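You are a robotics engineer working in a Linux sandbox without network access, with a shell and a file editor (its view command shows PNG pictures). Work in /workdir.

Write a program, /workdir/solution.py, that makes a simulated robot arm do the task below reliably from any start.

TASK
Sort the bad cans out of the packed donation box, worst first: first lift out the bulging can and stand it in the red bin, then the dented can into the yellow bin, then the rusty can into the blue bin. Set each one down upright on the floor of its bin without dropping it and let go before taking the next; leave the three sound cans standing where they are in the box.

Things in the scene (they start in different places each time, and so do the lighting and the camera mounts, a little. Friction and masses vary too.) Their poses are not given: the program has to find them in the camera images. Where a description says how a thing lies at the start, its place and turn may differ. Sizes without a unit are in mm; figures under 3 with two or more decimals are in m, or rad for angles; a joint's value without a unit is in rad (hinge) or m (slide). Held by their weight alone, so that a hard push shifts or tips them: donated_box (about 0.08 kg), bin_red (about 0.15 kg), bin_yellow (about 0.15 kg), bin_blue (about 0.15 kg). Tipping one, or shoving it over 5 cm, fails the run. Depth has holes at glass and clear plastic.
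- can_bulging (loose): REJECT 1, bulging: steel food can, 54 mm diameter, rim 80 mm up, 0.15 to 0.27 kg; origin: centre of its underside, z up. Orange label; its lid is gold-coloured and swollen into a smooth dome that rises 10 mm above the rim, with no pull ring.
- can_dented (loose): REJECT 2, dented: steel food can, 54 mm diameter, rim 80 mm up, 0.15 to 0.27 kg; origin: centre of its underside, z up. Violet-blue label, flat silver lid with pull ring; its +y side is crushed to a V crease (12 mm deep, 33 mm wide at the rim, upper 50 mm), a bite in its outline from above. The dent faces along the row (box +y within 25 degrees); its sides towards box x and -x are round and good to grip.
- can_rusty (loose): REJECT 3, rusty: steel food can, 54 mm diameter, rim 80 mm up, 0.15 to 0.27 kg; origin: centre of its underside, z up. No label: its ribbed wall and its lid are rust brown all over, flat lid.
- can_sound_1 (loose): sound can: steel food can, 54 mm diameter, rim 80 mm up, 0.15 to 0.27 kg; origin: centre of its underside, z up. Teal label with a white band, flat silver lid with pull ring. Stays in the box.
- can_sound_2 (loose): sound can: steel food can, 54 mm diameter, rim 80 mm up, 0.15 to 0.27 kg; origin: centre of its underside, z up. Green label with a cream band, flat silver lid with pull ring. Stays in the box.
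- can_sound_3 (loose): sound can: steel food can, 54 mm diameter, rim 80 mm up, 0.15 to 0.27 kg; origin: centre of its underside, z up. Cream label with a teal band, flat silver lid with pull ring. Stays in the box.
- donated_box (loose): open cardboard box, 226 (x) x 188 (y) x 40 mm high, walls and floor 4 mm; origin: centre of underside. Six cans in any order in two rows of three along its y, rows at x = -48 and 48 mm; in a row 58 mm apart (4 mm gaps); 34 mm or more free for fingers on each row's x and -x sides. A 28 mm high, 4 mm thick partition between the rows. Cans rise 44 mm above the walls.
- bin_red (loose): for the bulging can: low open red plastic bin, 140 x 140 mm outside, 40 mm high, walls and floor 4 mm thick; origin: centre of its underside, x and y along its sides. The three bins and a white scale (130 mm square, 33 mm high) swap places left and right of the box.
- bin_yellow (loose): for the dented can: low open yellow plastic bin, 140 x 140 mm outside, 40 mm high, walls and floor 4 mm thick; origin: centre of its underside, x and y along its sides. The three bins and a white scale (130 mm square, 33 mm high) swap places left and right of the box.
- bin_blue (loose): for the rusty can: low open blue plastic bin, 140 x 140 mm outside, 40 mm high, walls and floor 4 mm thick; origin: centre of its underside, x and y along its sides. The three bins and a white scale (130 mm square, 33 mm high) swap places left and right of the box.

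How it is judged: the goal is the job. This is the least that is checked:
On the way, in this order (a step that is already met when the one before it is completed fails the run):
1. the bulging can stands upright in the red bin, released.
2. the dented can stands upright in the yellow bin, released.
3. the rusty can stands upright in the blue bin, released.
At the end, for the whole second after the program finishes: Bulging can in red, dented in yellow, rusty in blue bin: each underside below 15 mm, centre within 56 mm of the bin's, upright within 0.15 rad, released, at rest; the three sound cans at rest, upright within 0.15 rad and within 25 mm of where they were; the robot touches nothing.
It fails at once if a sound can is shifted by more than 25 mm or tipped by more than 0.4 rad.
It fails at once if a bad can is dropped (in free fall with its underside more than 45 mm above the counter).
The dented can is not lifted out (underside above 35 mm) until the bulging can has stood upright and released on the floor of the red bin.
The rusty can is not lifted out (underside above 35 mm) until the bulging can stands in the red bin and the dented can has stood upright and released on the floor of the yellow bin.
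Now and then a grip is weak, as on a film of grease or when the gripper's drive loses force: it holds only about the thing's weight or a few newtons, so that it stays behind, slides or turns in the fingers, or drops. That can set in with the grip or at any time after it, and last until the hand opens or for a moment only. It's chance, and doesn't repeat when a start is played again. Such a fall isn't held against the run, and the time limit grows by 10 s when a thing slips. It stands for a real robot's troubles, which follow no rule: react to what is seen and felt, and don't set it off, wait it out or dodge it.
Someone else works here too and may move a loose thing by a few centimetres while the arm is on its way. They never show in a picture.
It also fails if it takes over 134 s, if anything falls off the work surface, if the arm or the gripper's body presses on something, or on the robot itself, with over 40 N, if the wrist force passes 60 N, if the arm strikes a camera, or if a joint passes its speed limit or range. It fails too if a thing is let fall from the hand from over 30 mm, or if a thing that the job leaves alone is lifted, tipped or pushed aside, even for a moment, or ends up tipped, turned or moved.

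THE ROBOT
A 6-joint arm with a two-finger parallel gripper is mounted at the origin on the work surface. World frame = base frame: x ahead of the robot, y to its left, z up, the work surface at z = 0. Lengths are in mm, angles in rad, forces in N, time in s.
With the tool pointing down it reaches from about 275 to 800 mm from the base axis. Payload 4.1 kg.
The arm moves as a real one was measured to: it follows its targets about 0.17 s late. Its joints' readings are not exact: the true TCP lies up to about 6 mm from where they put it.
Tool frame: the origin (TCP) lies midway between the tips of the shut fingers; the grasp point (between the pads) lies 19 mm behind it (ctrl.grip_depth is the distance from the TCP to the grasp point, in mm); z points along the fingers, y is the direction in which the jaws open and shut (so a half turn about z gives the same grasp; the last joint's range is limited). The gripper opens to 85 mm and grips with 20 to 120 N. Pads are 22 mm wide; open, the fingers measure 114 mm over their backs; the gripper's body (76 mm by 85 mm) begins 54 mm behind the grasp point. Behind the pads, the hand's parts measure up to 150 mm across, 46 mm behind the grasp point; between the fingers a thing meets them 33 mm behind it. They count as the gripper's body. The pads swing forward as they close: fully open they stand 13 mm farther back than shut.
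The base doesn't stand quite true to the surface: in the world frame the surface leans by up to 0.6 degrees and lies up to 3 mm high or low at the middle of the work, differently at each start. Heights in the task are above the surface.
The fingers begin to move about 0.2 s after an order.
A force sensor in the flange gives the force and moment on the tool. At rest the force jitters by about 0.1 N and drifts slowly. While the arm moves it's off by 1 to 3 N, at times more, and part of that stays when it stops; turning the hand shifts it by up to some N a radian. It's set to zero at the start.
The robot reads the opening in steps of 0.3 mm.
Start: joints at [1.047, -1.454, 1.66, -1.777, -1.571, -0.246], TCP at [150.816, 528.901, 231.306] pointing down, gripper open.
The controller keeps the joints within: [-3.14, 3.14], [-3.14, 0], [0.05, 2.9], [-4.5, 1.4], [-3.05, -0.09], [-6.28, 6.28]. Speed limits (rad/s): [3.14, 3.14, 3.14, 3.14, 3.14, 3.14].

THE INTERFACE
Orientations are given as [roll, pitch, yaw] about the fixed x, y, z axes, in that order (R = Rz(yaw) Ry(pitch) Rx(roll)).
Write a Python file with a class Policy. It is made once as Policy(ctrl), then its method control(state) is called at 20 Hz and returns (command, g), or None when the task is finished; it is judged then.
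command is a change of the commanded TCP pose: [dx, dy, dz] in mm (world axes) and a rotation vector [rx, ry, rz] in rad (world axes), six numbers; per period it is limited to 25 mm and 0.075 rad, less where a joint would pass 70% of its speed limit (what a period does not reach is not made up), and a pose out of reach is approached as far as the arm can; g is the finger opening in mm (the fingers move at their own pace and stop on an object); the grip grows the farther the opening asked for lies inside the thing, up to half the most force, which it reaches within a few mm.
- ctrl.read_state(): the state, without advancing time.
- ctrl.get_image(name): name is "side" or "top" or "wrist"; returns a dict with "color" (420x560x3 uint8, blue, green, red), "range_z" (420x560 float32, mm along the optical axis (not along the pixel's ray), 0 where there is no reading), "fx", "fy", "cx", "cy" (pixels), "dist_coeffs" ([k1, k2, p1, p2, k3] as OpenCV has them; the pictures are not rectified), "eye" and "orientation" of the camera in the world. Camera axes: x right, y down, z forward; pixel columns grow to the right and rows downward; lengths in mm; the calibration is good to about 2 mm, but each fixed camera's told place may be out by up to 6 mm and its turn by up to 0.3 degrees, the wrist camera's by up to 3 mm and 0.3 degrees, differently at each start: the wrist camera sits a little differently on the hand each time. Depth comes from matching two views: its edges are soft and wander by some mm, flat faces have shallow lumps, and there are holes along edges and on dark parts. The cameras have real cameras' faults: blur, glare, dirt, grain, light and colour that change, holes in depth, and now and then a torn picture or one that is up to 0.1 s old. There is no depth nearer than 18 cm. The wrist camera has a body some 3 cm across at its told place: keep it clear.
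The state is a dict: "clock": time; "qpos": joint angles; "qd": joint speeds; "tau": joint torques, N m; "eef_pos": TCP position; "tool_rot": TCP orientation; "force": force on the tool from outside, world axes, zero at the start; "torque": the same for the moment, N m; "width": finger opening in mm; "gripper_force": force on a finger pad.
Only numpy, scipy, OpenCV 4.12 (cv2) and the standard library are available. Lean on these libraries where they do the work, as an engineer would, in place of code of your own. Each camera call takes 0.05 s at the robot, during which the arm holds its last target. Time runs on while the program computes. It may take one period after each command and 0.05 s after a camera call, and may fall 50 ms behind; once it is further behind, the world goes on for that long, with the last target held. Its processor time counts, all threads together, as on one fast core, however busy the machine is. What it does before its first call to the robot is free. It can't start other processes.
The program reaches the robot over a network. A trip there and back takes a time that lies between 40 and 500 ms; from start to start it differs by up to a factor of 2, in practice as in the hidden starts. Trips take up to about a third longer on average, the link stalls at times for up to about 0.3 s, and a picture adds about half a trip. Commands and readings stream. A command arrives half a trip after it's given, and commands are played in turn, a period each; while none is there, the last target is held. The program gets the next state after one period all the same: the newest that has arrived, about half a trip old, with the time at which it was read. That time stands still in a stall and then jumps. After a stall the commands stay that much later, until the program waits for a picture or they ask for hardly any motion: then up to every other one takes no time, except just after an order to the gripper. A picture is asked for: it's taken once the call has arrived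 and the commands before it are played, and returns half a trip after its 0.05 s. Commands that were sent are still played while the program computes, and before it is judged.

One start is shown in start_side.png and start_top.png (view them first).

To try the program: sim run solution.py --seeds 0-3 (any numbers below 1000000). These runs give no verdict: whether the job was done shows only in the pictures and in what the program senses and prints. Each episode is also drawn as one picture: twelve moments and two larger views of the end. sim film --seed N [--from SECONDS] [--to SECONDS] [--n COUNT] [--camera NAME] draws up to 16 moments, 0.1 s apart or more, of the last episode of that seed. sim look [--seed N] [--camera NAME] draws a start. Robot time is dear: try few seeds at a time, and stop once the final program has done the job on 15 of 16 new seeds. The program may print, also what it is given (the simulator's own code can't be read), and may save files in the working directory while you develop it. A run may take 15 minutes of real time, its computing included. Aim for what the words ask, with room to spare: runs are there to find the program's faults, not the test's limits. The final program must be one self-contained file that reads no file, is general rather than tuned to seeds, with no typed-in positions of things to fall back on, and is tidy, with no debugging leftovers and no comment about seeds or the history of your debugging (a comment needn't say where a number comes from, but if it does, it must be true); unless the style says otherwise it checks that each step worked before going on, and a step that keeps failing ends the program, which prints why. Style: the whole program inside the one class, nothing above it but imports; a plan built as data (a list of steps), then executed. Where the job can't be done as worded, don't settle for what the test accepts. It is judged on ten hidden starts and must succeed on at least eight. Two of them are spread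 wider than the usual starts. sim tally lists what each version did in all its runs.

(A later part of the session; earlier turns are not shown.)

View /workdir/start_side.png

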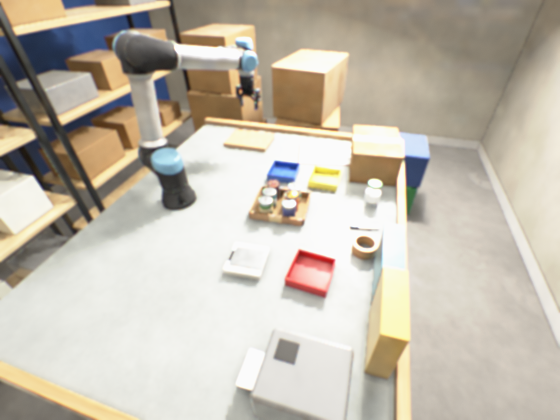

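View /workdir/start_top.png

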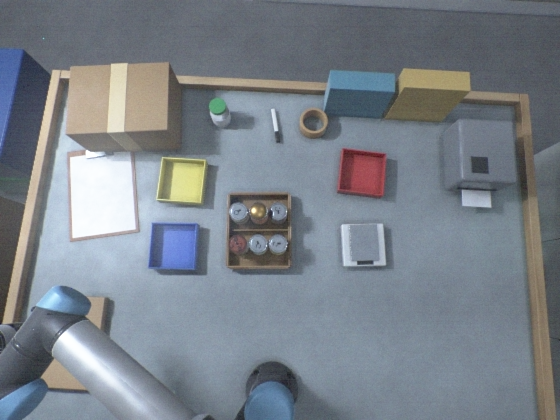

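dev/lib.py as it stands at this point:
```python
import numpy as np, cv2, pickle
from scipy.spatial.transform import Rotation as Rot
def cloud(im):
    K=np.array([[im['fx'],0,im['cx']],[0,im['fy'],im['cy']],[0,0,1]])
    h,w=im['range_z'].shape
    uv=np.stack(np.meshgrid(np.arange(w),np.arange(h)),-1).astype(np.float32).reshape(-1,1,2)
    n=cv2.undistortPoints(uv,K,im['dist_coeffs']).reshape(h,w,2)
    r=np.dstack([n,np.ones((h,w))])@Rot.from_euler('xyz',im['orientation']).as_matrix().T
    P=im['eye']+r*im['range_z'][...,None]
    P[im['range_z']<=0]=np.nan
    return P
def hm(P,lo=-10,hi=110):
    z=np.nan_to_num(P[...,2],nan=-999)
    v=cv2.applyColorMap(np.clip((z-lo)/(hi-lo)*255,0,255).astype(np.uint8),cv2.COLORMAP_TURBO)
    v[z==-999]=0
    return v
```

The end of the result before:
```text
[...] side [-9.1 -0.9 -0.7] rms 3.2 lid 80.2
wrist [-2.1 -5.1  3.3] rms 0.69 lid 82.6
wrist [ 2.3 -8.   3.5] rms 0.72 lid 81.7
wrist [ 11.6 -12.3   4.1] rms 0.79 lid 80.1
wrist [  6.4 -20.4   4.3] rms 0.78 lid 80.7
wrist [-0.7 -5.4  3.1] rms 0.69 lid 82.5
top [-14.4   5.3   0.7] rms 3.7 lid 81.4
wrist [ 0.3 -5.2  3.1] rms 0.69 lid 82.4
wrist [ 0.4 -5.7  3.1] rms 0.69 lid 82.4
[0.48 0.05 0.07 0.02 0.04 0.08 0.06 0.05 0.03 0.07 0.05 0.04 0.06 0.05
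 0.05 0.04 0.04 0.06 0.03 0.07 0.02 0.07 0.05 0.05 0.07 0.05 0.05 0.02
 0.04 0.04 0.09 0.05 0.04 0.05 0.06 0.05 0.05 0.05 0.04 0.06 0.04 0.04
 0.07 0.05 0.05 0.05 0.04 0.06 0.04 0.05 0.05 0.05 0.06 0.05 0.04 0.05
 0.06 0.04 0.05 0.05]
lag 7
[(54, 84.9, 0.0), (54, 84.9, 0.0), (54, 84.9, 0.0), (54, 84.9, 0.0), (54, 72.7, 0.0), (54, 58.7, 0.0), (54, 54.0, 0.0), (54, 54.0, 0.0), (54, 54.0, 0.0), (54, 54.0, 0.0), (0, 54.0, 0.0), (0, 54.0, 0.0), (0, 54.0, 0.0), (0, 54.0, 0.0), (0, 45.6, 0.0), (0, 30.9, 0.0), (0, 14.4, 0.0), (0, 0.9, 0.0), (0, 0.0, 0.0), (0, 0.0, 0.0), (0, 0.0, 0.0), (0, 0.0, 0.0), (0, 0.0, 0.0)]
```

```bash
cd /workdir; cat > solution.py <<'E'
import cv2
import numpy as np
from scipy.optimize import least_squares
from scipy.spatial.transform import Rotation


class Policy:
    """Sorts the bulging, dented and rusty cans from the box into their bins (mm, rad, N, s)."""

    class StepFailed(Exception):
        """A step's own check did not pass."""

    JOBS = (("bulging", "red"), ("dented", "yellow"), ("rusty", "blue"))
    HUES = {"red": (0, 8), "yellow": (26, 9), "blue": (112, 12)}
    PERIOD = 0.05
    CELL = 2.0
    RADIUS, LID, FLOOR = 27.0, 78.5, 4.0
    OPEN, SQUEEZE = 80.0, 42.0

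    def __init__(self, ctrl):
        self.ctrl = ctrl
        self.state = ctrl.read_state()
        self.pos = np.array(self.state["eef_pos"], float)
        self.rot = Rotation.from_euler("xyz", self.state["tool_rot"])
        self.opening = 85.0
        self.rays = {}
        self.plane = None
        self.bins = {}
        self.job = self.run()

    def control(self, state):
        self.state = state
        motion = next(self.job, None)
        return None if motion is None else (motion, self.opening)

    def say(self, text):
        print(f"{self.state['clock']:6.1f} s  {text}")

    def run(self):
        self.survey()
        for kind, colour in self.JOBS:
          for attempt in range(3):
            yaw = self.box_yaw + np.pi / 2
            u = np.array([np.cos(yaw), np.sin(yaw)])
            yield from self.move([*(self.box - 40 * u), 210], yaw, 400)
            view = self.look("wrist")
            cans = self.find_cans(view, self.box, 170)
            for c in cans:
                self.say({k: np.round(v, 2).tolist() for k, v in c.items()})
            can = max(cans, key=lambda c: c[kind])
            yield from self.move([*(can["xy"] - 40 * u), can["z"] + 65], yaw, 300)
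            view = self.look("wrist")
            near = max(self.find_cans(view, can["xy"], 90), key=lambda c: c[kind])
            self.say(f"{kind} {near['xy'].round(1)} moved {(near['xy'] - can['xy']).round(1)} z {near['z']:.1f}")
            can = near
            self.opening = self.OPEN
            yield from self.move([*can["xy"], can["z"] + 25], yaw, 200)
            self.look("wrist")
            depth = 33 if kind == "bulging" else 40
            yield from self.move([*can["xy"], can["z"] - depth], yaw, 100)
            self.say(f"down {self.state['force'].round(1)}")
            self.opening = self.SQUEEZE
            yield from self.wait(1.0)
            self.look("wrist")
            self.say(f"shut {self.state['force'].round(1)} {self.state['width']:.1f} {self.state['gripper_force']:.1f}")
            yield from self.move(self.pos + [0, 0, 102], yaw, 130)
            self.look("wrist")
            self.say(f"up {self.state['force'].round(1)} {self.state['width']:.1f} {self.state['gripper_force']:.1f}")
            if self.state["width"] < 48:
                self.opening = 85
                continue
            b = self.bins[colour]
            yield from self.move([*(b - 25 * u), self.pos[2]], yaw, 220)
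            view = self.look("wrist")
            self.look("side")
            self.say(f"there {self.state['force'].round(1)} {self.state['width']:.1f} {self.state['gripper_force']:.1f}")
            if self.state["width"] < 48:
                return
            xy, floor, score = self.find_bin(view, colour, b, 150)
            self.say(f"bin {xy.round(1)} moved {(xy - b).round(1)} floor {floor:.1f} score {score:.2f}")
            z = floor + self.LID - depth
            yield from self.move([*xy, self.pos[2]], yaw, 150, settle=False)
            yield from self.move([*xy, z + 6], yaw, 120)
            f0 = self.state["force"][2]
            for _ in range(10):
                yield from self.move(self.pos - [0, 0, 1], yaw, 50)
                yield from self.wait(0.3)
                self.say(f"  dz {self.pos[2] - z:.1f} {self.state['eef_pos'][2] - z:.2f} f {self.state['force'][2] - f0:.1f}")
                if self.state["force"][2] - f0 > 12:
                    break
            self.opening = self.OPEN
            yield from self.wait(0.7)
            yield from self.move(self.pos + [0, 0, 70], yaw, 200, settle=False)
            yield from self.move([*(xy - 40 * u), 190], yaw, 250)
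            view = self.look("wrist")
            for c in self.find_cans(view, xy, 80):
                self.say({k: np.round(v, 2).tolist() for k, v in c.items()})
            break

    # ------------------------------------------------------------------ motion

    def wait(self, seconds):
        for _ in range(round(seconds / self.PERIOD)):
            yield np.zeros(6)

    def move(self, pos, yaw, speed, settle=True):
        rot = Rotation.from_euler("xyz", [np.pi, 0, yaw])
        change = np.r_[np.asarray(pos) - self.pos, (rot * self.rot.inv()).as_rotvec()]
        distance, angle = np.linalg.norm(change[:3]), np.linalg.norm(change[3:])
        seconds = max(1.5 * distance / speed, 1.5 * angle, np.sqrt(distance / 150), 0.1)
        t = np.linspace(0, 1, int(np.ceil(seconds / self.PERIOD)) + 1)
        for share in np.diff(t * t * (3 - 2 * t)):
            self.pos = self.pos + share * change[:3]
            self.rot = Rotation.from_rotvec(share * change[3:]) * self.rot
            yield share * change
        if settle:
            for _ in range(40):
                if np.linalg.norm(self.state["eef_pos"] - self.pos) < 0.5 and np.abs(self.state["qd"]).max() < 0.01:
                    return
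                yield np.zeros(6)

    # -------------------------------------------------------------- perception

    def look(self, camera):
        image = self.ctrl.get_image(camera)
        depth = image["range_z"]
        if camera not in self.rays:
            matrix = np.array([[image["fx"], 0, image["cx"]], [0, image["fy"], image["cy"]], [0, 0, 1]])
            pixels = np.indices(depth.shape, np.float32)[::-1].reshape(2, -1).T.copy()
            flat = cv2.undistortPoints(pixels[:, None], matrix, np.asarray(image["dist_coeffs"]))[:, 0]
            self.rays[camera] = np.c_[flat, np.ones(len(flat))]
        seen = depth.ravel() > 0
        turn = Rotation.from_euler("xyz", image["orientation"]).as_matrix()
        points = (self.rays[camera][seen] * depth.reshape(-1, 1)[seen]) @ turn.T + image["eye"]
        if self.plane is None:
            self.plane = self.fit_surface(points)
        height = points[:, 2] - points[:, :2] @ self.plane[:2] - self.plane[2]
        low = height[np.abs(height) < 14]
        if len(low) > 500:
            height -= np.percentile(low, 35 if camera == "wrist" else 50)
        colour = cv2.GaussianBlur(image["color"], (3, 3), 0)
        return {"points": points, "height": height, "bgr": colour.reshape(-1, 3)[seen],
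                "hsv": cv2.cvtColor(colour, cv2.COLOR_BGR2HSV).reshape(-1, 3)[seen], "image": image}

    @staticmethod
    def fit_surface(points):
        near = points[(np.abs(points[:, 2]) < 25) & (np.hypot(points[:, 0] - 450, points[:, 1]) < 420)][::10]
        design = np.c_[near[:, :2], np.ones(len(near))]
        return least_squares(lambda p: design @ p - near[:, 2], np.zeros(3), jac=lambda p: design,
                             loss="soft_l1", f_scale=3).x

    def raster(self, view, values, centre, half, cell):
        """Top-down map of the mean of a per-point value (0 where nothing is seen); axes are x, y."""
        size = 2 * int(half / cell) + 1
        index = np.rint((view["points"][:, :2] - centre) / cell).astype(int) + size // 2
        inside = ((index >= 0) & (index < size)).all(1)
        flat = index[inside] @ [size, 1]
        total = np.bincount(flat, values[inside], size * size)
        count = np.bincount(flat, minlength=size * size)
        return (total / np.maximum(count, 1)).reshape(size, size).astype(np.float32)

    @staticmethod
    def kernel_axes(half, cell, yaw=0.0):
        x, y = (np.indices((2 * int(half / cell) + 1,) * 2) - int(half / cell)) * cell
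        return x * np.cos(yaw) + y * np.sin(yaw), y * np.cos(yaw) - x * np.sin(yaw)

    def match(self, grid, centre, cell, shape, half, yaws):
        """Best place and turn of a pattern shape(x, y) in a top-down map: (score, xy, yaw)."""
        found = []
        for yaw in yaws:
            kernel = shape(*self.kernel_axes(half, cell, yaw)).astype(np.float32)
            score = cv2.filter2D(grid, -1, kernel / kernel.clip(0).sum(), borderType=cv2.BORDER_CONSTANT)
            peak = np.unravel_index(score.argmax(), score.shape)
            found.append((score[peak], centre + (np.array(peak) - len(grid) // 2) * cell, yaw))
        return max(found, key=lambda f: f[0])

    def has_hue(self, view, hue, spread, saturation):
        away = (view["hsv"][:, 0].astype(int) - hue + 90) % 180 - 90
        return (np.abs(away) <= spread) & (view["hsv"][:, 1] > saturation)

    def survey(self):
        view = self.look("top")
        centre = np.array([520.0, 0.0])
        lids = np.where(np.abs(view["height"] - 85) < 18, 1.0, -1.0)

        def six_lids(x, y):
            lid = np.hypot(np.abs(x) - 48, np.minimum(np.abs(y), np.abs(np.abs(y) - 58))) < self.RADIUS
            return np.where(lid, 1.0, -0.5 * ((np.abs(x) < 105) & (np.abs(y) < 100)))

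        score, self.box, self.box_yaw = self.match(self.raster(view, lids, centre, 450, 5), centre, 5,
                                                   six_lids, 145, np.radians(np.arange(-60, 61, 3)))
        self.say(f"box {self.box} {self.box_yaw:.2f} {score:.2f}")
        for colour in self.HUES:
            xy, _, score = self.find_bin(view, colour, centre, 600, 5)
            self.bins[colour] = xy
            self.say(f"{colour} {xy} {score:.2f}")

    def find_bin(self, view, colour, centre, half, cell=3):
        mine = self.has_hue(view, *self.HUES[colour], 70) & (np.abs(view["height"] - 20) < 35)

        def square(x, y):
            edge = np.maximum(np.abs(x), np.abs(y))
            return 1.0 * (edge < 70) - 1.0 * ((edge >= 70) & (edge < 85))

        grid = self.raster(view, np.where(mine, 1.0, -1.0), centre, half, cell)
        score, xy, _ = self.match(grid, centre, cell, square, 120, np.radians(np.arange(-45, 45, 6)))
        floor = mine & (view["height"] < 12) & (np.linalg.norm(view["points"][:, :2] - xy, axis=1) < 60)
        return xy, np.median(view["points"][floor, 2]), score

    def find_cans(self, view, centre, half):
        height = view["height"]
        top = np.abs(height - 85) < 13
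        grid = self.raster(view, np.where(top, 1.0, -1.0 * ((height < 50) | (height > 100))), centre, half + 36, self.CELL)
        radius = np.hypot(*self.kernel_axes(34, self.CELL))
        kernel = (1.0 * (radius < 27) - 0.7 * ((radius > 28) & (radius < 34))).astype(np.float32)
        score = cv2.filter2D(grid, -1, kernel / kernel.clip(0).sum(), borderType=cv2.BORDER_CONSTANT)
        cans = []
        while score.max() > 0.55:
            peak = np.unravel_index(score.argmax(), score.shape)
            can = self.measure_can(view, centre + (np.array(peak) - len(grid) // 2) * self.CELL)
            can["score"] = score[peak]
            cans.append(can)
            cv2.circle(score, (int(peak[1]), int(peak[0])), int(46 / self.CELL), 0, -1)
        return cans

    def measure_can(self, view, xy):
        near = np.flatnonzero((np.abs(view["points"][:, :2] - xy) < 36).all(1))
        points, height, bgr, hsv = (view[key][near] for key in ("points", "height", "bgr", "hsv"))
        radius = np.linalg.norm(points[:, :2] - xy, axis=1)
        top = height > 68
        z = np.median(points[top & (radius > 20) & (radius < 25), 2])
        lid = points[:, 2] > z - 4
        hull = cv2.convexHull(points[lid & (radius < 29.5), :2].astype(np.float32))[:, 0]
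        xy = least_squares(lambda c: np.linalg.norm(hull - c, axis=1) - self.RADIUS, xy, loss="soft_l1", f_scale=0.5).x
        offset = points[:, :2] - xy
        radius = np.linalg.norm(offset, axis=1)
        dome = np.median(points[top & (radius < 12), 2]) - z
        b, g, r = np.median(bgr[lid & (radius < 22)], axis=0) + 1.0
        sector = (np.arctan2(offset[:, 1], offset[:, 0]) // (np.pi / 12)).astype(int) % 24
        reach = np.zeros(24)
        np.maximum.at(reach, sector[lid & (radius < 28)], radius[lid & (radius < 28)])
        bite = np.median(reach) - np.maximum(reach, np.roll(reach, 1)).min()
        wall = ~lid & (height > 30) & (radius < 28.5)
        violet = self.has_hue({"hsv": hsv[wall]}, 119, 12, 55).sum() / (wall.sum() + 30)
        return {"xy": xy, "z": z, "h": np.median(height[lid]), "bulging": dome / 7 + (g - b) / g, "rusty": (r - g) / r - abs(g - b) / g,
                "dented": bite / 8 + violet, "raw": [dome, bite, violet, wall.sum(), b, g, r]}
E
cat > dev/hook.py <<'E'


import pickle as _pk, time as _t
_Base = Policy
class Policy(_Base):
    def __init__(s, ctrl):
        s._ims=[]; s._log=[]
        class C:
            grip_depth=ctrl.grip_depth
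            def read_state(_): return ctrl.read_state()
            def get_image(_,n):
                im=ctrl.get_image(n); s._ims.append((n,im,s.state,len(s._log))); return im
        super().__init__(C())
    def _dump(s):
        tag='%d'%(_t.time()*1000%1e8); print('LOG',tag)
        _pk.dump((s._ims,s._log),open('/workdir/dev/r_%s.pkl'%tag,'wb'))
    def control(s,st):
        s._log.append((st,s.pos.copy(),s.opening))
        try: r=super().control(st)
        except Exception:
            s._dump(); raise
        if r is None: s._dump()
        return r
E
cat > dev/go.sh <<'E'
cd /workdir; cat solution.py $2 dev/hook.py > devrun.py; sim run devrun.py --seeds $1
E
cat > dev/t2.py <<'E'
import sys,glob,time; sys.path.insert(0,'/workdir')
from lib import *
from solution import Policy
class C:
    grip_depth=18.7
    def read_state(s): return s.st
    def get_image(s,n): return s.im
for f in sorted(glob.glob('p_*.pkl')):
    ims,log=pickle.load(open(f,'rb'))
    c=C(); c.st=ims[0][2]; c.im=ims[0][1]; p=Policy(c); t=time.process_time(); p.survey(); print(time.process_time()-t)
    for n,im,st in ims[2:7]:
        c.im=im; t=time.process_time(); cs=p.find_cans(p.look(n),p.box,150); print(time.process_time()-t)
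        for k in sorted(cs,key=lambda k:(round((k['xy'][0]-p.box[0])/96+.5),k['xy'][1])): print({a:np.round(v,2 if a!='raw' and a!='xy' else 1).tolist() for a,v in k.items()})
E
cd dev; python3 t2.py
```

```text
   0.3 s  box [560.  80.] 0.16 1.55
   0.3 s  red [415. 335.] 1.23
   0.3 s  yellow [ 460. -265.] 1.09
   0.3 s  blue [620. 335.] 1.16
0.6885753059999999
0.2198340540000001
{'xy': [518.2, 12.1], 'z': 86.54, 'h': 83.15, 'bulging': 0.11, 'rusty': -0.02, 'dented': 2.58, 'raw': [0.5, 20.6, 0.0, 515.0, 114.0, 118.0, 120.0], 'score': 0.699999988079071}
{'xy': [508.7, 68.7], 'z': 86.68, 'h': 83.02, 'bulging': 0.13, 'rusty': -0.03, 'dented': 0.12, 'raw': [0.6, 1.0, 0.0, 472.0, 118.0, 123.0, 124.0], 'score': 0.9900000095367432}
{'xy': [497.3, 125.9], 'z': 86.85, 'h': 82.85, 'bulging': 0.13, 'rusty': -0.05, 'dented': 0.07, 'raw': [0.6, 0.6, 0.0, 276.0, 115.0, 120.0, 119.0], 'score': 1.059999942779541}
{'xy': [612.8, 29.0], 'z': 87.65, 'h': 83.71, 'bulging': 0.15, 'rusty': -0.01, 'dented': 1.16, 'raw': [0.8, 9.1, 0.0, 1230.0, 138.0, 143.0, 146.0], 'score': 0.9100000262260437}
{'xy': [601.5, 86.5], 'z': 92.18, 'h': 90.49, 'bulging': 1.33, 'rusty': -0.16, 'dented': 0.05, 'raw': [6.7, 0.4, 0.0, 1363.0, 77.0, 124.0, 159.0], 'score': 1.0}
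{'xy': [591.8, 143.2], 'z': 88.18, 'h': 83.39, 'bulging': 0.15, 'rusty': 0.27, 'dented': 0.17, 'raw': [0.6, 1.4, 0.0, 1103.0, 73.0, 78.0, 118.0], 'score': 1.0399999618530273}
0.21789766500000018
{'xy': [518.2, 12.3], 'z': 86.07, 'h': 82.55, 'bulging': 0.1, 'rusty': -0.03, 'dented': 0.02, 'raw': [0.5, 0.2, 0.0, 499.0, 152.0, 158.0, 160.0], 'score': 1.0499999523162842}
{'xy': [508.8, 69.2], 'z': 86.08, 'h': 82.25, 'bulging': 0.13, 'rusty': -0.02, 'dented': 0.07, 'raw': [0.7, 0.6, 0.0, 342.0, 132.0, 137.0, 139.0], 'score': 1.0700000524520874}
{'xy': [497.4, 126.4], 'z': 86.16, 'h': 82.09, 'bulging': 0.15, 'rusty': -0.02, 'dented': 0.09, 'raw': [0.7, 0.7, 0.0, 241.0, 119.0, 124.0, 126.0], 'score': 1.100000023841858}
{'xy': [613.3, 29.3], 'z': 87.14, 'h': 82.85, 'bulging': 0.1, 'rusty': -0.01, 'dented': 1.16, 'raw': [0.6, 8.9, 0.0, 721.0, 128.0, 129.0, 129.0], 'score': 0.9300000071525574}
{'xy': [602.4, 86.0], 'z': 91.58, 'h': 89.82, 'bulging': 1.38, 'rusty': -0.2, 'dented': 0.15, 'raw': [6.7, 1.2, 0.0, 252.0, 80.0, 138.0, 176.0], 'score': 1.0399999618530273}
{'xy': [591.7, 143.5], 'z': 87.49, 'h': 82.57, 'bulging': 0.23, 'rusty': 0.2, 'dented': 0.02, 'raw': [0.6, 0.1, 0.0, 54.0, 70.0, 82.0, 126.0], 'score': 1.0299999713897705}
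0.22185079499999993
{'xy': [518.2, 12.2], 'z': 85.69, 'h': 82.36, 'bulging': 0.14, 'rusty': -0.04, 'dented': 0.09, 'raw': [0.7, 0.7, 0.0, 756.0, 151.0, 158.0, 159.0], 'score': 1.0299999713897705}
{'xy': [508.8, 69.2], 'z': 85.91, 'h': 82.16, 'bulging': 0.11, 'rusty': -0.02, 'dented': 0.1, 'raw': [0.5, 0.8, 0.0, 526.0, 134.0, 139.0, 141.0], 'score': 1.0700000524520874}
{'xy': [497.2, 126.3], 'z': 86.08, 'h': 81.99, 'bulging': 0.13, 'rusty': -0.03, 'dented': 0.02, 'raw': [0.6, 0.2, 0.0, 375.0, 112.0, 117.0, 118.0], 'score': 1.1100000143051147}
{'xy': [613.2, 28.9], 'z': 86.93, 'h': 82.8, 'bulging': 0.13, 'rusty': -0.03, 'dented': 0.98, 'raw': [0.7, 7.8, 0.0, 966.0, 126.0, 131.0, 132.0], 'score': 0.9100000262260437}
{'xy': [601.9, 86.6], 'z': 91.37, 'h': 89.54, 'bulging': 1.19, 'rusty': -0.08, 'dented': 0.05, 'raw': [6.7, 0.4, 0.0, 253.0, 125.0, 162.0, 190.0], 'score': 1.0299999713897705}
{'xy': [591.8, 143.8], 'z': 87.24, 'h': 82.48, 'bulging': 0.15, 'rusty': 0.16, 'dented': 0.06, 'raw': [0.7, 0.5, 0.0, 48.0, 100.0, 106.0, 135.0], 'score': 1.0}
0.20681329900000023
{'xy': [517.8, 13.2], 'z': 85.71, 'h': 82.02, 'bulging': 0.09, 'rusty': -0.02, 'dented': 1.59, 'raw': [0.4, 12.8, 0.0, 1625.0, 163.0, 169.0, 171.0], 'score': 0.9300000071525574}
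{'xy': [508.9, 69.9], 'z': 85.68, 'h': 81.8, 'bulging': 0.13, 'rusty': -0.03, 'dented': 1.67, 'raw': [0.7, 13.4, 0.0, 1948.0, 188.0, 195.0, 197.0], 'score': 0.9399999976158142}
{'xy': [497.3, 126.8], 'z': 85.88, 'h': 81.65, 'bulging': 0.1, 'rusty': -0.02, 'dented': 0.06, 'raw': [0.5, 0.5, 0.0, 1848.0, 128.0, 132.0, 133.0], 'score': 1.1100000143051147}
{'xy': [602.0, 87.2], 'z': 91.35, 'h': 89.17, 'bulging': 1.28, 'rusty': -0.14, 'dented': 0.03, 'raw': [6.6, 0.2, 0.0, 713.0, 88.0, 134.0, 168.0], 'score': 1.0099999904632568}
{'xy': [591.4, 143.5], 'z': 87.07, 'h': 82.19, 'bulging': 0.24, 'rusty': 0.2, 'dented': 0.04, 'raw': [0.6, 0.3, 0.0, 76.0, 70.0, 82.0, 126.0], 'score': 1.0700000524520874}
0.2080415499999999
{'xy': [518.6, 12.5], 'z': 85.46, 'h': 81.59, 'bulging': 0.12, 'rusty': -0.02, 'dented': 0.16, 'raw': [0.6, 1.3, 0.0, 1214.0, 180.0, 186.0, 188.0], 'score': 1.090000033378601}
{'xy': [509.0, 69.7], 'z': 85.74, 'h': 81.42, 'bulging': 0.09, 'rusty': -0.02, 'dented': 0.01, 'raw': [0.4, 0.1, 0.0, 1217.0, 130.0, 134.0, 135.0], 'score': 1.0800000429153442}
{'xy': [497.8, 126.8], 'z': 85.99, 'h': 81.32, 'bulging': 0.12, 'rusty': -0.04, 'dented': 0.14, 'raw': [0.5, 1.1, 0.0, 1394.0, 92.0, 96.0, 96.0], 'score': 1.100000023841858}
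{'xy': [613.1, 29.6], 'z': 86.78, 'h': 82.09, 'bulging': 0.11, 'rusty': -0.02, 'dented': 1.17, 'raw': [0.6, 9.4, 0.0, 869.0, 152.0, 156.0, 157.0], 'score': 0.949999988079071}
{'xy': [602.4, 87.1], 'z': 91.2, 'h': 88.81, 'bulging': 1.36, 'rusty': -0.18, 'dented': 0.04, 'raw': [6.8, 0.4, 0.0, 542.0, 81.0, 133.0, 168.0], 'score': 1.1299999952316284}
{'xy': [591.9, 143.8], 'z': 87.07, 'h': 81.75, 'bulging': 0.24, 'rusty': 0.19, 'dented': 0.06, 'raw': [0.6, 0.5, 0.0, 502.0, 65.0, 77.0, 117.0], 'score': 1.100000023841858}
   0.2 s  box [565. 105.] 0.10 1.47
   0.2 s  red [ 440. -275.] 1.19
   0.2 s  yellow [335. 280.] 1.32
   0.2 s  blue [ 665. -235.] 1.11
0.7802786989999997
0.23101303900000003
{'xy': [523.9, 48.5], 'z': 85.94, 'h': 82.83, 'bulging': 0.06, 'rusty': 0.02, 'dented': 0.88, 'raw': [0.6, 6.9, 0.0, 466.0, 113.0, 110.0, 115.0], 'score': 0.8999999761581421}
{'xy': [519.9, 103.4], 'z': 85.8, 'h': 82.84, 'bulging': 0.08, 'rusty': 0.03, 'dented': 1.27, 'raw': [0.7, 6.6, 0.5, 548.0, 112.0, 110.0, 115.0], 'score': 0.9100000262260437}
{'xy': [514.0, 162.9], 'z': 85.69, 'h': 82.9, 'bulging': 0.26, 'rusty': 0.26, 'dented': 0.06, 'raw': [0.8, 0.5, 0.0, 32.0, 53.0, 62.0, 104.0], 'score': 1.0800000429153442}
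{'xy': [620.8, 55.9], 'z': 87.44, 'h': 83.21, 'bulging': 0.05, 'rusty': 0.03, 'dented': 0.12, 'raw': [0.5, 1.0, 0.0, 675.0, 112.0, 110.0, 115.0], 'score': 0.9800000190734863}
{'xy': [613.4, 114.0], 'z': 91.92, 'h': 90.29, 'bulging': 1.37, 'rusty': -0.24, 'dented': 0.14, 'raw': [6.4, 1.1, 0.0, 1391.0, 47.0, 87.0, 112.0], 'score': 1.0099999904632568}
{'xy': [609.4, 173.0], 'z': 87.19, 'h': 83.23, 'bulging': 0.06, 'rusty': 0.02, 'dented': 0.06, 'raw': [0.5, 0.5, 0.0, 1144.0, 94.0, 92.0, 96.0], 'score': 1.059999942779541}
0.21901813699999995
{'xy': [523.9, 48.0], 'z': 85.83, 'h': 82.26, 'bulging': 0.06, 'rusty': 0.02, 'dented': 0.16, 'raw': [0.6, 0.8, 0.1, 425.0, 120.0, 118.0, 123.0], 'score': 1.0399999618530273}
{'xy': [519.8, 104.7], 'z': 85.6, 'h': 82.21, 'bulging': 0.09, 'rusty': 0.01, 'dented': 1.17, 'raw': [0.8, 8.6, 0.1, 405.0, 125.0, 122.0, 127.0], 'score': 1.0}
{'xy': [513.7, 163.2], 'z': 85.63, 'h': 82.36, 'bulging': 0.24, 'rusty': 0.24, 'dented': 0.11, 'raw': [0.7, 0.6, 0.0, 348.0, 52.0, 61.0, 99.0], 'score': 1.1399999856948853}
{'xy': [619.9, 56.6], 'z': 87.32, 'h': 82.63, 'bulging': 0.06, 'rusty': 0.02, 'dented': 0.05, 'raw': [0.6, 0.4, 0.0, 354.0, 109.0, 107.0, 111.0], 'score': 1.0099999904632568}
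{'xy': [613.7, 114.4], 'z': 91.5, 'h': 89.83, 'bulging': 1.43, 'rusty': -0.24, 'dented': 0.06, 'raw': [6.8, 0.5, 0.0, 115.0, 47.0, 88.0, 114.0], 'score': 1.0199999809265137}
{'xy': [609.6, 172.9], 'z': 87.02, 'h': 82.67, 'bulging': 0.07, 'rusty': 0.02, 'dented': 0.16, 'raw': [0.6, 1.3, 0.0, 72.0, 111.0, 109.0, 113.0], 'score': 1.0499999523162842}
0.22540194500000066
{'xy': [524.1, 48.4], 'z': 85.66, 'h': 82.12, 'bulging': 0.06, 'rusty': 0.02, 'dented': 0.11, 'raw': [0.6, 0.7, 0.0, 665.0, 123.0, 120.0, 125.0], 'score': 1.0299999713897705}
{'xy': [519.7, 104.6], 'z': 85.69, 'h': 82.13, 'bulging': 0.03, 'rusty': 0.01, 'dented': 1.22, 'raw': [0.4, 7.9, 0.2, 670.0, 131.0, 128.0, 133.0], 'score': 0.9700000286102295}
{'xy': [514.2, 163.2], 'z': 85.47, 'h': 82.2, 'bulging': 0.23, 'rusty': 0.25, 'dented': 0.18, 'raw': [0.6, 0.8, 0.1, 489.0, 54.0, 63.0, 104.0], 'score': 1.1399999856948853}
{'xy': [620.1, 56.6], 'z': 87.12, 'h': 82.6, 'bulging': 0.06, 'rusty': 0.02, 'dented': 0.09, 'raw': [0.6, 0.7, 0.0, 514.0, 115.0, 113.0, 117.0], 'score': 1.0}
{'xy': [614.1, 114.5], 'z': 91.31, 'h': 89.38, 'bulging': 1.42, 'rusty': -0.24, 'dented': 0.09, 'raw': [6.7, 0.7, 0.0, 107.0, 49.0, 91.0, 117.0], 'score': 1.0099999904632568}
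{'xy': [609.6, 173.2], 'z': 86.9, 'h': 82.58, 'bulging': 0.07, 'rusty': 0.02, 'dented': 0.06, 'raw': [0.6, 0.4, 0.0, 58.0, 116.0, 114.0, 119.0], 'score': 1.0199999809265137}
0.2207363650000005
{'xy': [519.9, 105.1], 'z': 85.69, 'h': 81.63, 'bulging': 0.07, 'rusty': 0.01, 'dented': 1.47, 'raw': [0.6, 8.3, 0.4, 2159.0, 128.0, 125.0, 130.0], 'score': 0.949999988079071}
{'xy': [514.3, 163.4], 'z': 85.63, 'h': 81.73, 'bulging': 0.23, 'rusty': 0.27, 'dented': 0.04, 'raw': [0.6, 0.1, 0.0, 1845.0, 58.0, 68.0, 117.0], 'score': 1.1299999952316284}
{'xy': [620.0, 57.7], 'z': 87.1, 'h': 82.11, 'bulging': 0.08, 'rusty': 0.02, 'dented': 3.01, 'raw': [0.7, 24.1, 0.0, 681.0, 117.0, 114.0, 119.0], 'score': 0.6299999952316284}
{'xy': [614.2, 114.7], 'z': 91.66, 'h': 88.98, 'bulging': 1.38, 'rusty': -0.24, 'dented': 0.08, 'raw': [6.5, 0.7, 0.0, 616.0, 58.0, 106.0, 135.0], 'score': 1.0}
{'xy': [609.5, 173.4], 'z': 87.1, 'h': 82.08, 'bulging': 0.05, 'rusty': 0.02, 'dented': 0.03, 'raw': [0.5, 0.2, 0.0, 76.0, 137.0, 134.0, 140.0], 'score': 1.0499999523162842}
0.21001325100000034
{'xy': [524.2, 48.6], 'z': 85.96, 'h': 81.6, 'bulging': 0.04, 'rusty': 0.03, 'dented': 0.09, 'raw': [0.4, 0.6, 0.0, 1220.0, 100.0, 98.0, 103.0], 'score': 1.0499999523162842}
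{'xy': [519.9, 105.5], 'z': 85.78, 'h': 81.58, 'bulging': 0.05, 'rusty': 0.02, 'dented': 1.52, 'raw': [0.6, 8.7, 0.4, 1259.0, 94.0, 91.0, 96.0], 'score': 0.9700000286102295}
{'xy': [514.3, 163.1], 'z': 85.73, 'h': 81.69, 'bulging': 0.25, 'rusty': 0.27, 'dented': 0.24, 'raw': [0.7, 1.2, 0.1, 1343.0, 44.0, 52.0, 90.0], 'score': 1.059999942779541}
{'xy': [619.9, 57.2], 'z': 87.49, 'h': 82.05, 'bulging': 0.06, 'rusty': 0.02, 'dented': 0.07, 'raw': [0.5, 0.5, 0.0, 619.0, 126.0, 124.0, 129.0], 'score': 1.059999942779541}
{'xy': [614.0, 114.5], 'z': 91.57, 'h': 88.84, 'bulging': 1.45, 'rusty': -0.24, 'dented': 0.14, 'raw': [6.9, 1.2, 0.0, 623.0, 49.0, 91.0, 117.0], 'score': 1.100000023841858}
{'xy': [609.4, 172.9], 'z': 87.15, 'h': 81.98, 'bulging': 0.04, 'rusty': 0.02, 'dented': 0.04, 'raw': [0.5, 0.3, 0.0, 626.0, 116.0, 113.0, 118.0], 'score': 1.1399999856948853}
   0.2 s  box [670. -20.] 0.05 1.39
   0.2 s  red [ 590. -230.] 1.14
   0.2 s  yellow [350. 345.] 1.30
   0.2 s  blue [ 375. -245.] 1.16
0.7605554919999999
0.21970100299999995
{'xy': [629.7, -92.9], 'z': 85.68, 'h': 84.33, 'bulging': 0.06, 'rusty': -0.09, 'dented': 1.74, 'raw': [0.6, 14.0, 0.0, 575.0, 105.0, 102.0, 96.0], 'score': 0.8299999833106995}
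{'xy': [624.5, -35.9], 'z': 85.54, 'h': 83.97, 'bulging': 0.2, 'rusty': 0.24, 'dented': 0.13, 'raw': [0.7, 0.7, 0.0, 514.0, 60.0, 67.0, 102.0], 'score': 0.9900000095367432}
{'xy': [622.1, 22.3], 'z': 85.17, 'h': 83.38, 'bulging': 0.06, 'rusty': -0.08, 'dented': 1.47, 'raw': [0.6, 8.6, 0.4, 570.0, 139.0, 135.0, 128.0], 'score': 0.949999988079071}
{'xy': [725.2, -86.9], 'z': 85.67, 'h': 84.9, 'bulging': 0.06, 'rusty': -0.09, 'dented': 0.08, 'raw': [0.6, 0.6, 0.0, 1131.0, 116.0, 113.0, 106.0], 'score': 1.0099999904632568}
{'xy': [721.9, -29.0], 'z': 85.42, 'h': 84.42, 'bulging': 0.06, 'rusty': -0.09, 'dented': 0.09, 'raw': [0.6, 0.7, 0.0, 1057.0, 148.0, 144.0, 136.0], 'score': 1.0199999809265137}
{'xy': [717.7, 29.6], 'z': 89.73, 'h': 91.01, 'bulging': 1.28, 'rusty': -0.18, 'dented': 0.2, 'raw': [6.4, 1.6, 0.0, 1465.0, 75.0, 120.0, 149.0], 'score': 1.0499999523162842}
0.2201452960000001
{'xy': [629.3, -93.8], 'z': 85.56, 'h': 83.37, 'bulging': 0.05, 'rusty': -0.09, 'dented': 0.06, 'raw': [0.6, 0.5, 0.0, 506.0, 122.0, 118.0, 112.0], 'score': 1.0299999713897705}
{'xy': [624.2, -35.5], 'z': 85.4, 'h': 83.03, 'bulging': 0.21, 'rusty': 0.27, 'dented': 0.07, 'raw': [0.6, 0.5, 0.0, 245.0, 57.0, 65.0, 106.5], 'score': 1.100000023841858}
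{'xy': [621.5, 23.1], 'z': 84.89, 'h': 82.35, 'bulging': 0.08, 'rusty': -0.09, 'dented': 1.39, 'raw': [0.7, 10.0, 0.1, 233.0, 139.0, 135.0, 127.0], 'score': 1.0199999809265137}
{'xy': [724.8, -87.6], 'z': 85.46, 'h': 83.86, 'bulging': 0.06, 'rusty': -0.08, 'dented': 0.1, 'raw': [0.7, 0.8, 0.0, 438.0, 127.0, 123.0, 117.0], 'score': 0.9900000095367432}
{'xy': [720.8, -28.7], 'z': 85.23, 'h': 83.37, 'bulging': 0.06, 'rusty': -0.09, 'dented': 0.04, 'raw': [0.6, 0.3, 0.0, 173.0, 146.0, 142.0, 134.0], 'score': 1.0}
{'xy': [716.9, 29.2], 'z': 89.28, 'h': 90.17, 'bulging': 1.4, 'rusty': -0.22, 'dented': 0.09, 'raw': [6.7, 0.7, 0.0, 134.0, 62.0, 112.0, 144.0], 'score': 1.0199999809265137}
0.24813467300000003
{'xy': [629.3, -93.7], 'z': 85.63, 'h': 83.25, 'bulging': 0.06, 'rusty': -0.09, 'dented': 0.07, 'raw': [0.6, 0.5, 0.0, 699.0, 121.0, 117.0, 111.0], 'score': 1.0099999904632568}
{'xy': [624.6, -35.6], 'z': 85.46, 'h': 82.87, 'bulging': 0.23, 'rusty': 0.25, 'dented': 0.02, 'raw': [0.7, 0.2, 0.0, 346.0, 57.0, 66.0, 108.0], 'score': 1.090000033378601}
{'xy': [621.3, 22.8], 'z': 85.1, 'h': 82.22, 'bulging': 0.05, 'rusty': -0.08, 'dented': 1.31, 'raw': [0.6, 10.0, 0.1, 306.0, 140.0, 136.0, 129.0], 'score': 1.0299999713897705}
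{'xy': [725.0, -86.6], 'z': 85.47, 'h': 83.67, 'bulging': 0.05, 'rusty': -0.09, 'dented': 0.1, 'raw': [0.6, 0.8, 0.0, 635.0, 125.0, 121.0, 115.0], 'score': 1.0}
{'xy': [721.0, -28.4], 'z': 85.19, 'h': 83.23, 'bulging': 0.07, 'rusty': -0.09, 'dented': 0.06, 'raw': [0.7, 0.5, 0.0, 198.0, 150.0, 146.0, 138.0], 'score': 1.0}
{'xy': [717.2, 29.4], 'z': 89.34, 'h': 89.92, 'bulging': 1.32, 'rusty': -0.17, 'dented': 0.16, 'raw': [6.7, 1.3, 0.0, 128.0, 76.0, 120.0, 150.0], 'score': 1.0}
0.2361784329999992
{'xy': [629.2, -92.7], 'z': 85.87, 'h': 83.24, 'bulging': 0.05, 'rusty': -0.08, 'dented': 2.35, 'raw': [0.6, 18.8, 0.0, 1651.0, 96.0, 93.0, 89.0], 'score': 0.8100000023841858}
{'xy': [624.7, -34.8], 'z': 85.63, 'h': 82.89, 'bulging': 0.2, 'rusty': 0.24, 'dented': 0.02, 'raw': [0.6, 0.2, 0.0, 1739.0, 55.0, 62.0, 96.0], 'score': 1.0}
{'xy': [621.6, 23.0], 'z': 85.41, 'h': 82.28, 'bulging': 0.06, 'rusty': -0.08, 'dented': 1.92, 'raw': [0.6, 10.2, 0.6, 1873.0, 115.0, 112.0, 106.0], 'score': 0.9900000095367432}
{'xy': [720.9, -28.3], 'z': 85.5, 'h': 83.28, 'bulging': 0.05, 'rusty': -0.08, 'dented': 0.06, 'raw': [0.6, 0.5, 0.0, 485.0, 115.0, 112.0, 106.0], 'score': 0.9700000286102295}
{'xy': [717.1, 29.4], 'z': 89.45, 'h': 89.85, 'bulging': 1.42, 'rusty': -0.23, 'dented': 0.05, 'raw': [6.8, 0.4, 0.0, 163.0, 55.0, 100.0, 129.0], 'score': 1.0399999618530273}
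0.20960628000000003
{'xy': [629.2, -93.4], 'z': 85.64, 'h': 82.63, 'bulging': 0.06, 'rusty': -0.08, 'dented': 0.1, 'raw': [0.5, 0.8, 0.0, 1208.0, 105.0, 103.0, 97.0], 'score': 1.0499999523162842}
{'xy': [624.3, -35.2], 'z': 85.59, 'h': 82.23, 'bulging': 0.17, 'rusty': 0.28, 'dented': 0.03, 'raw': [0.4, 0.2, 0.0, 1143.0, 47.0, 53.0, 87.0], 'score': 1.059999942779541}
{'xy': [621.5, 23.0], 'z': 85.2, 'h': 81.71, 'bulging': 0.04, 'rusty': -0.09, 'dented': 1.89, 'raw': [0.5, 9.7, 0.7, 1367.0, 103.0, 100.0, 94.0], 'score': 1.0}
{'xy': [724.2, -86.7], 'z': 85.43, 'h': 83.12, 'bulging': 0.07, 'rusty': -0.08, 'dented': 0.07, 'raw': [0.7, 0.5, 0.0, 575.0, 113.0, 110.0, 104.0], 'score': 1.0499999523162842}
{'xy': [720.3, -28.3], 'z': 85.14, 'h': 82.64, 'bulging': 0.06, 'rusty': -0.08, 'dented': 0.05, 'raw': [0.6, 0.4, 0.0, 422.0, 119.0, 116.0, 110.0], 'score': 1.100000023841858}
{'xy': [716.7, 29.2], 'z': 89.16, 'h': 89.03, 'bulging': 1.42, 'rusty': -0.23, 'dented': 0.1, 'raw': [6.7, 0.8, 0.0, 584.0, 48.0, 89.0, 115.0], 'score': 1.1200000047683716}
```

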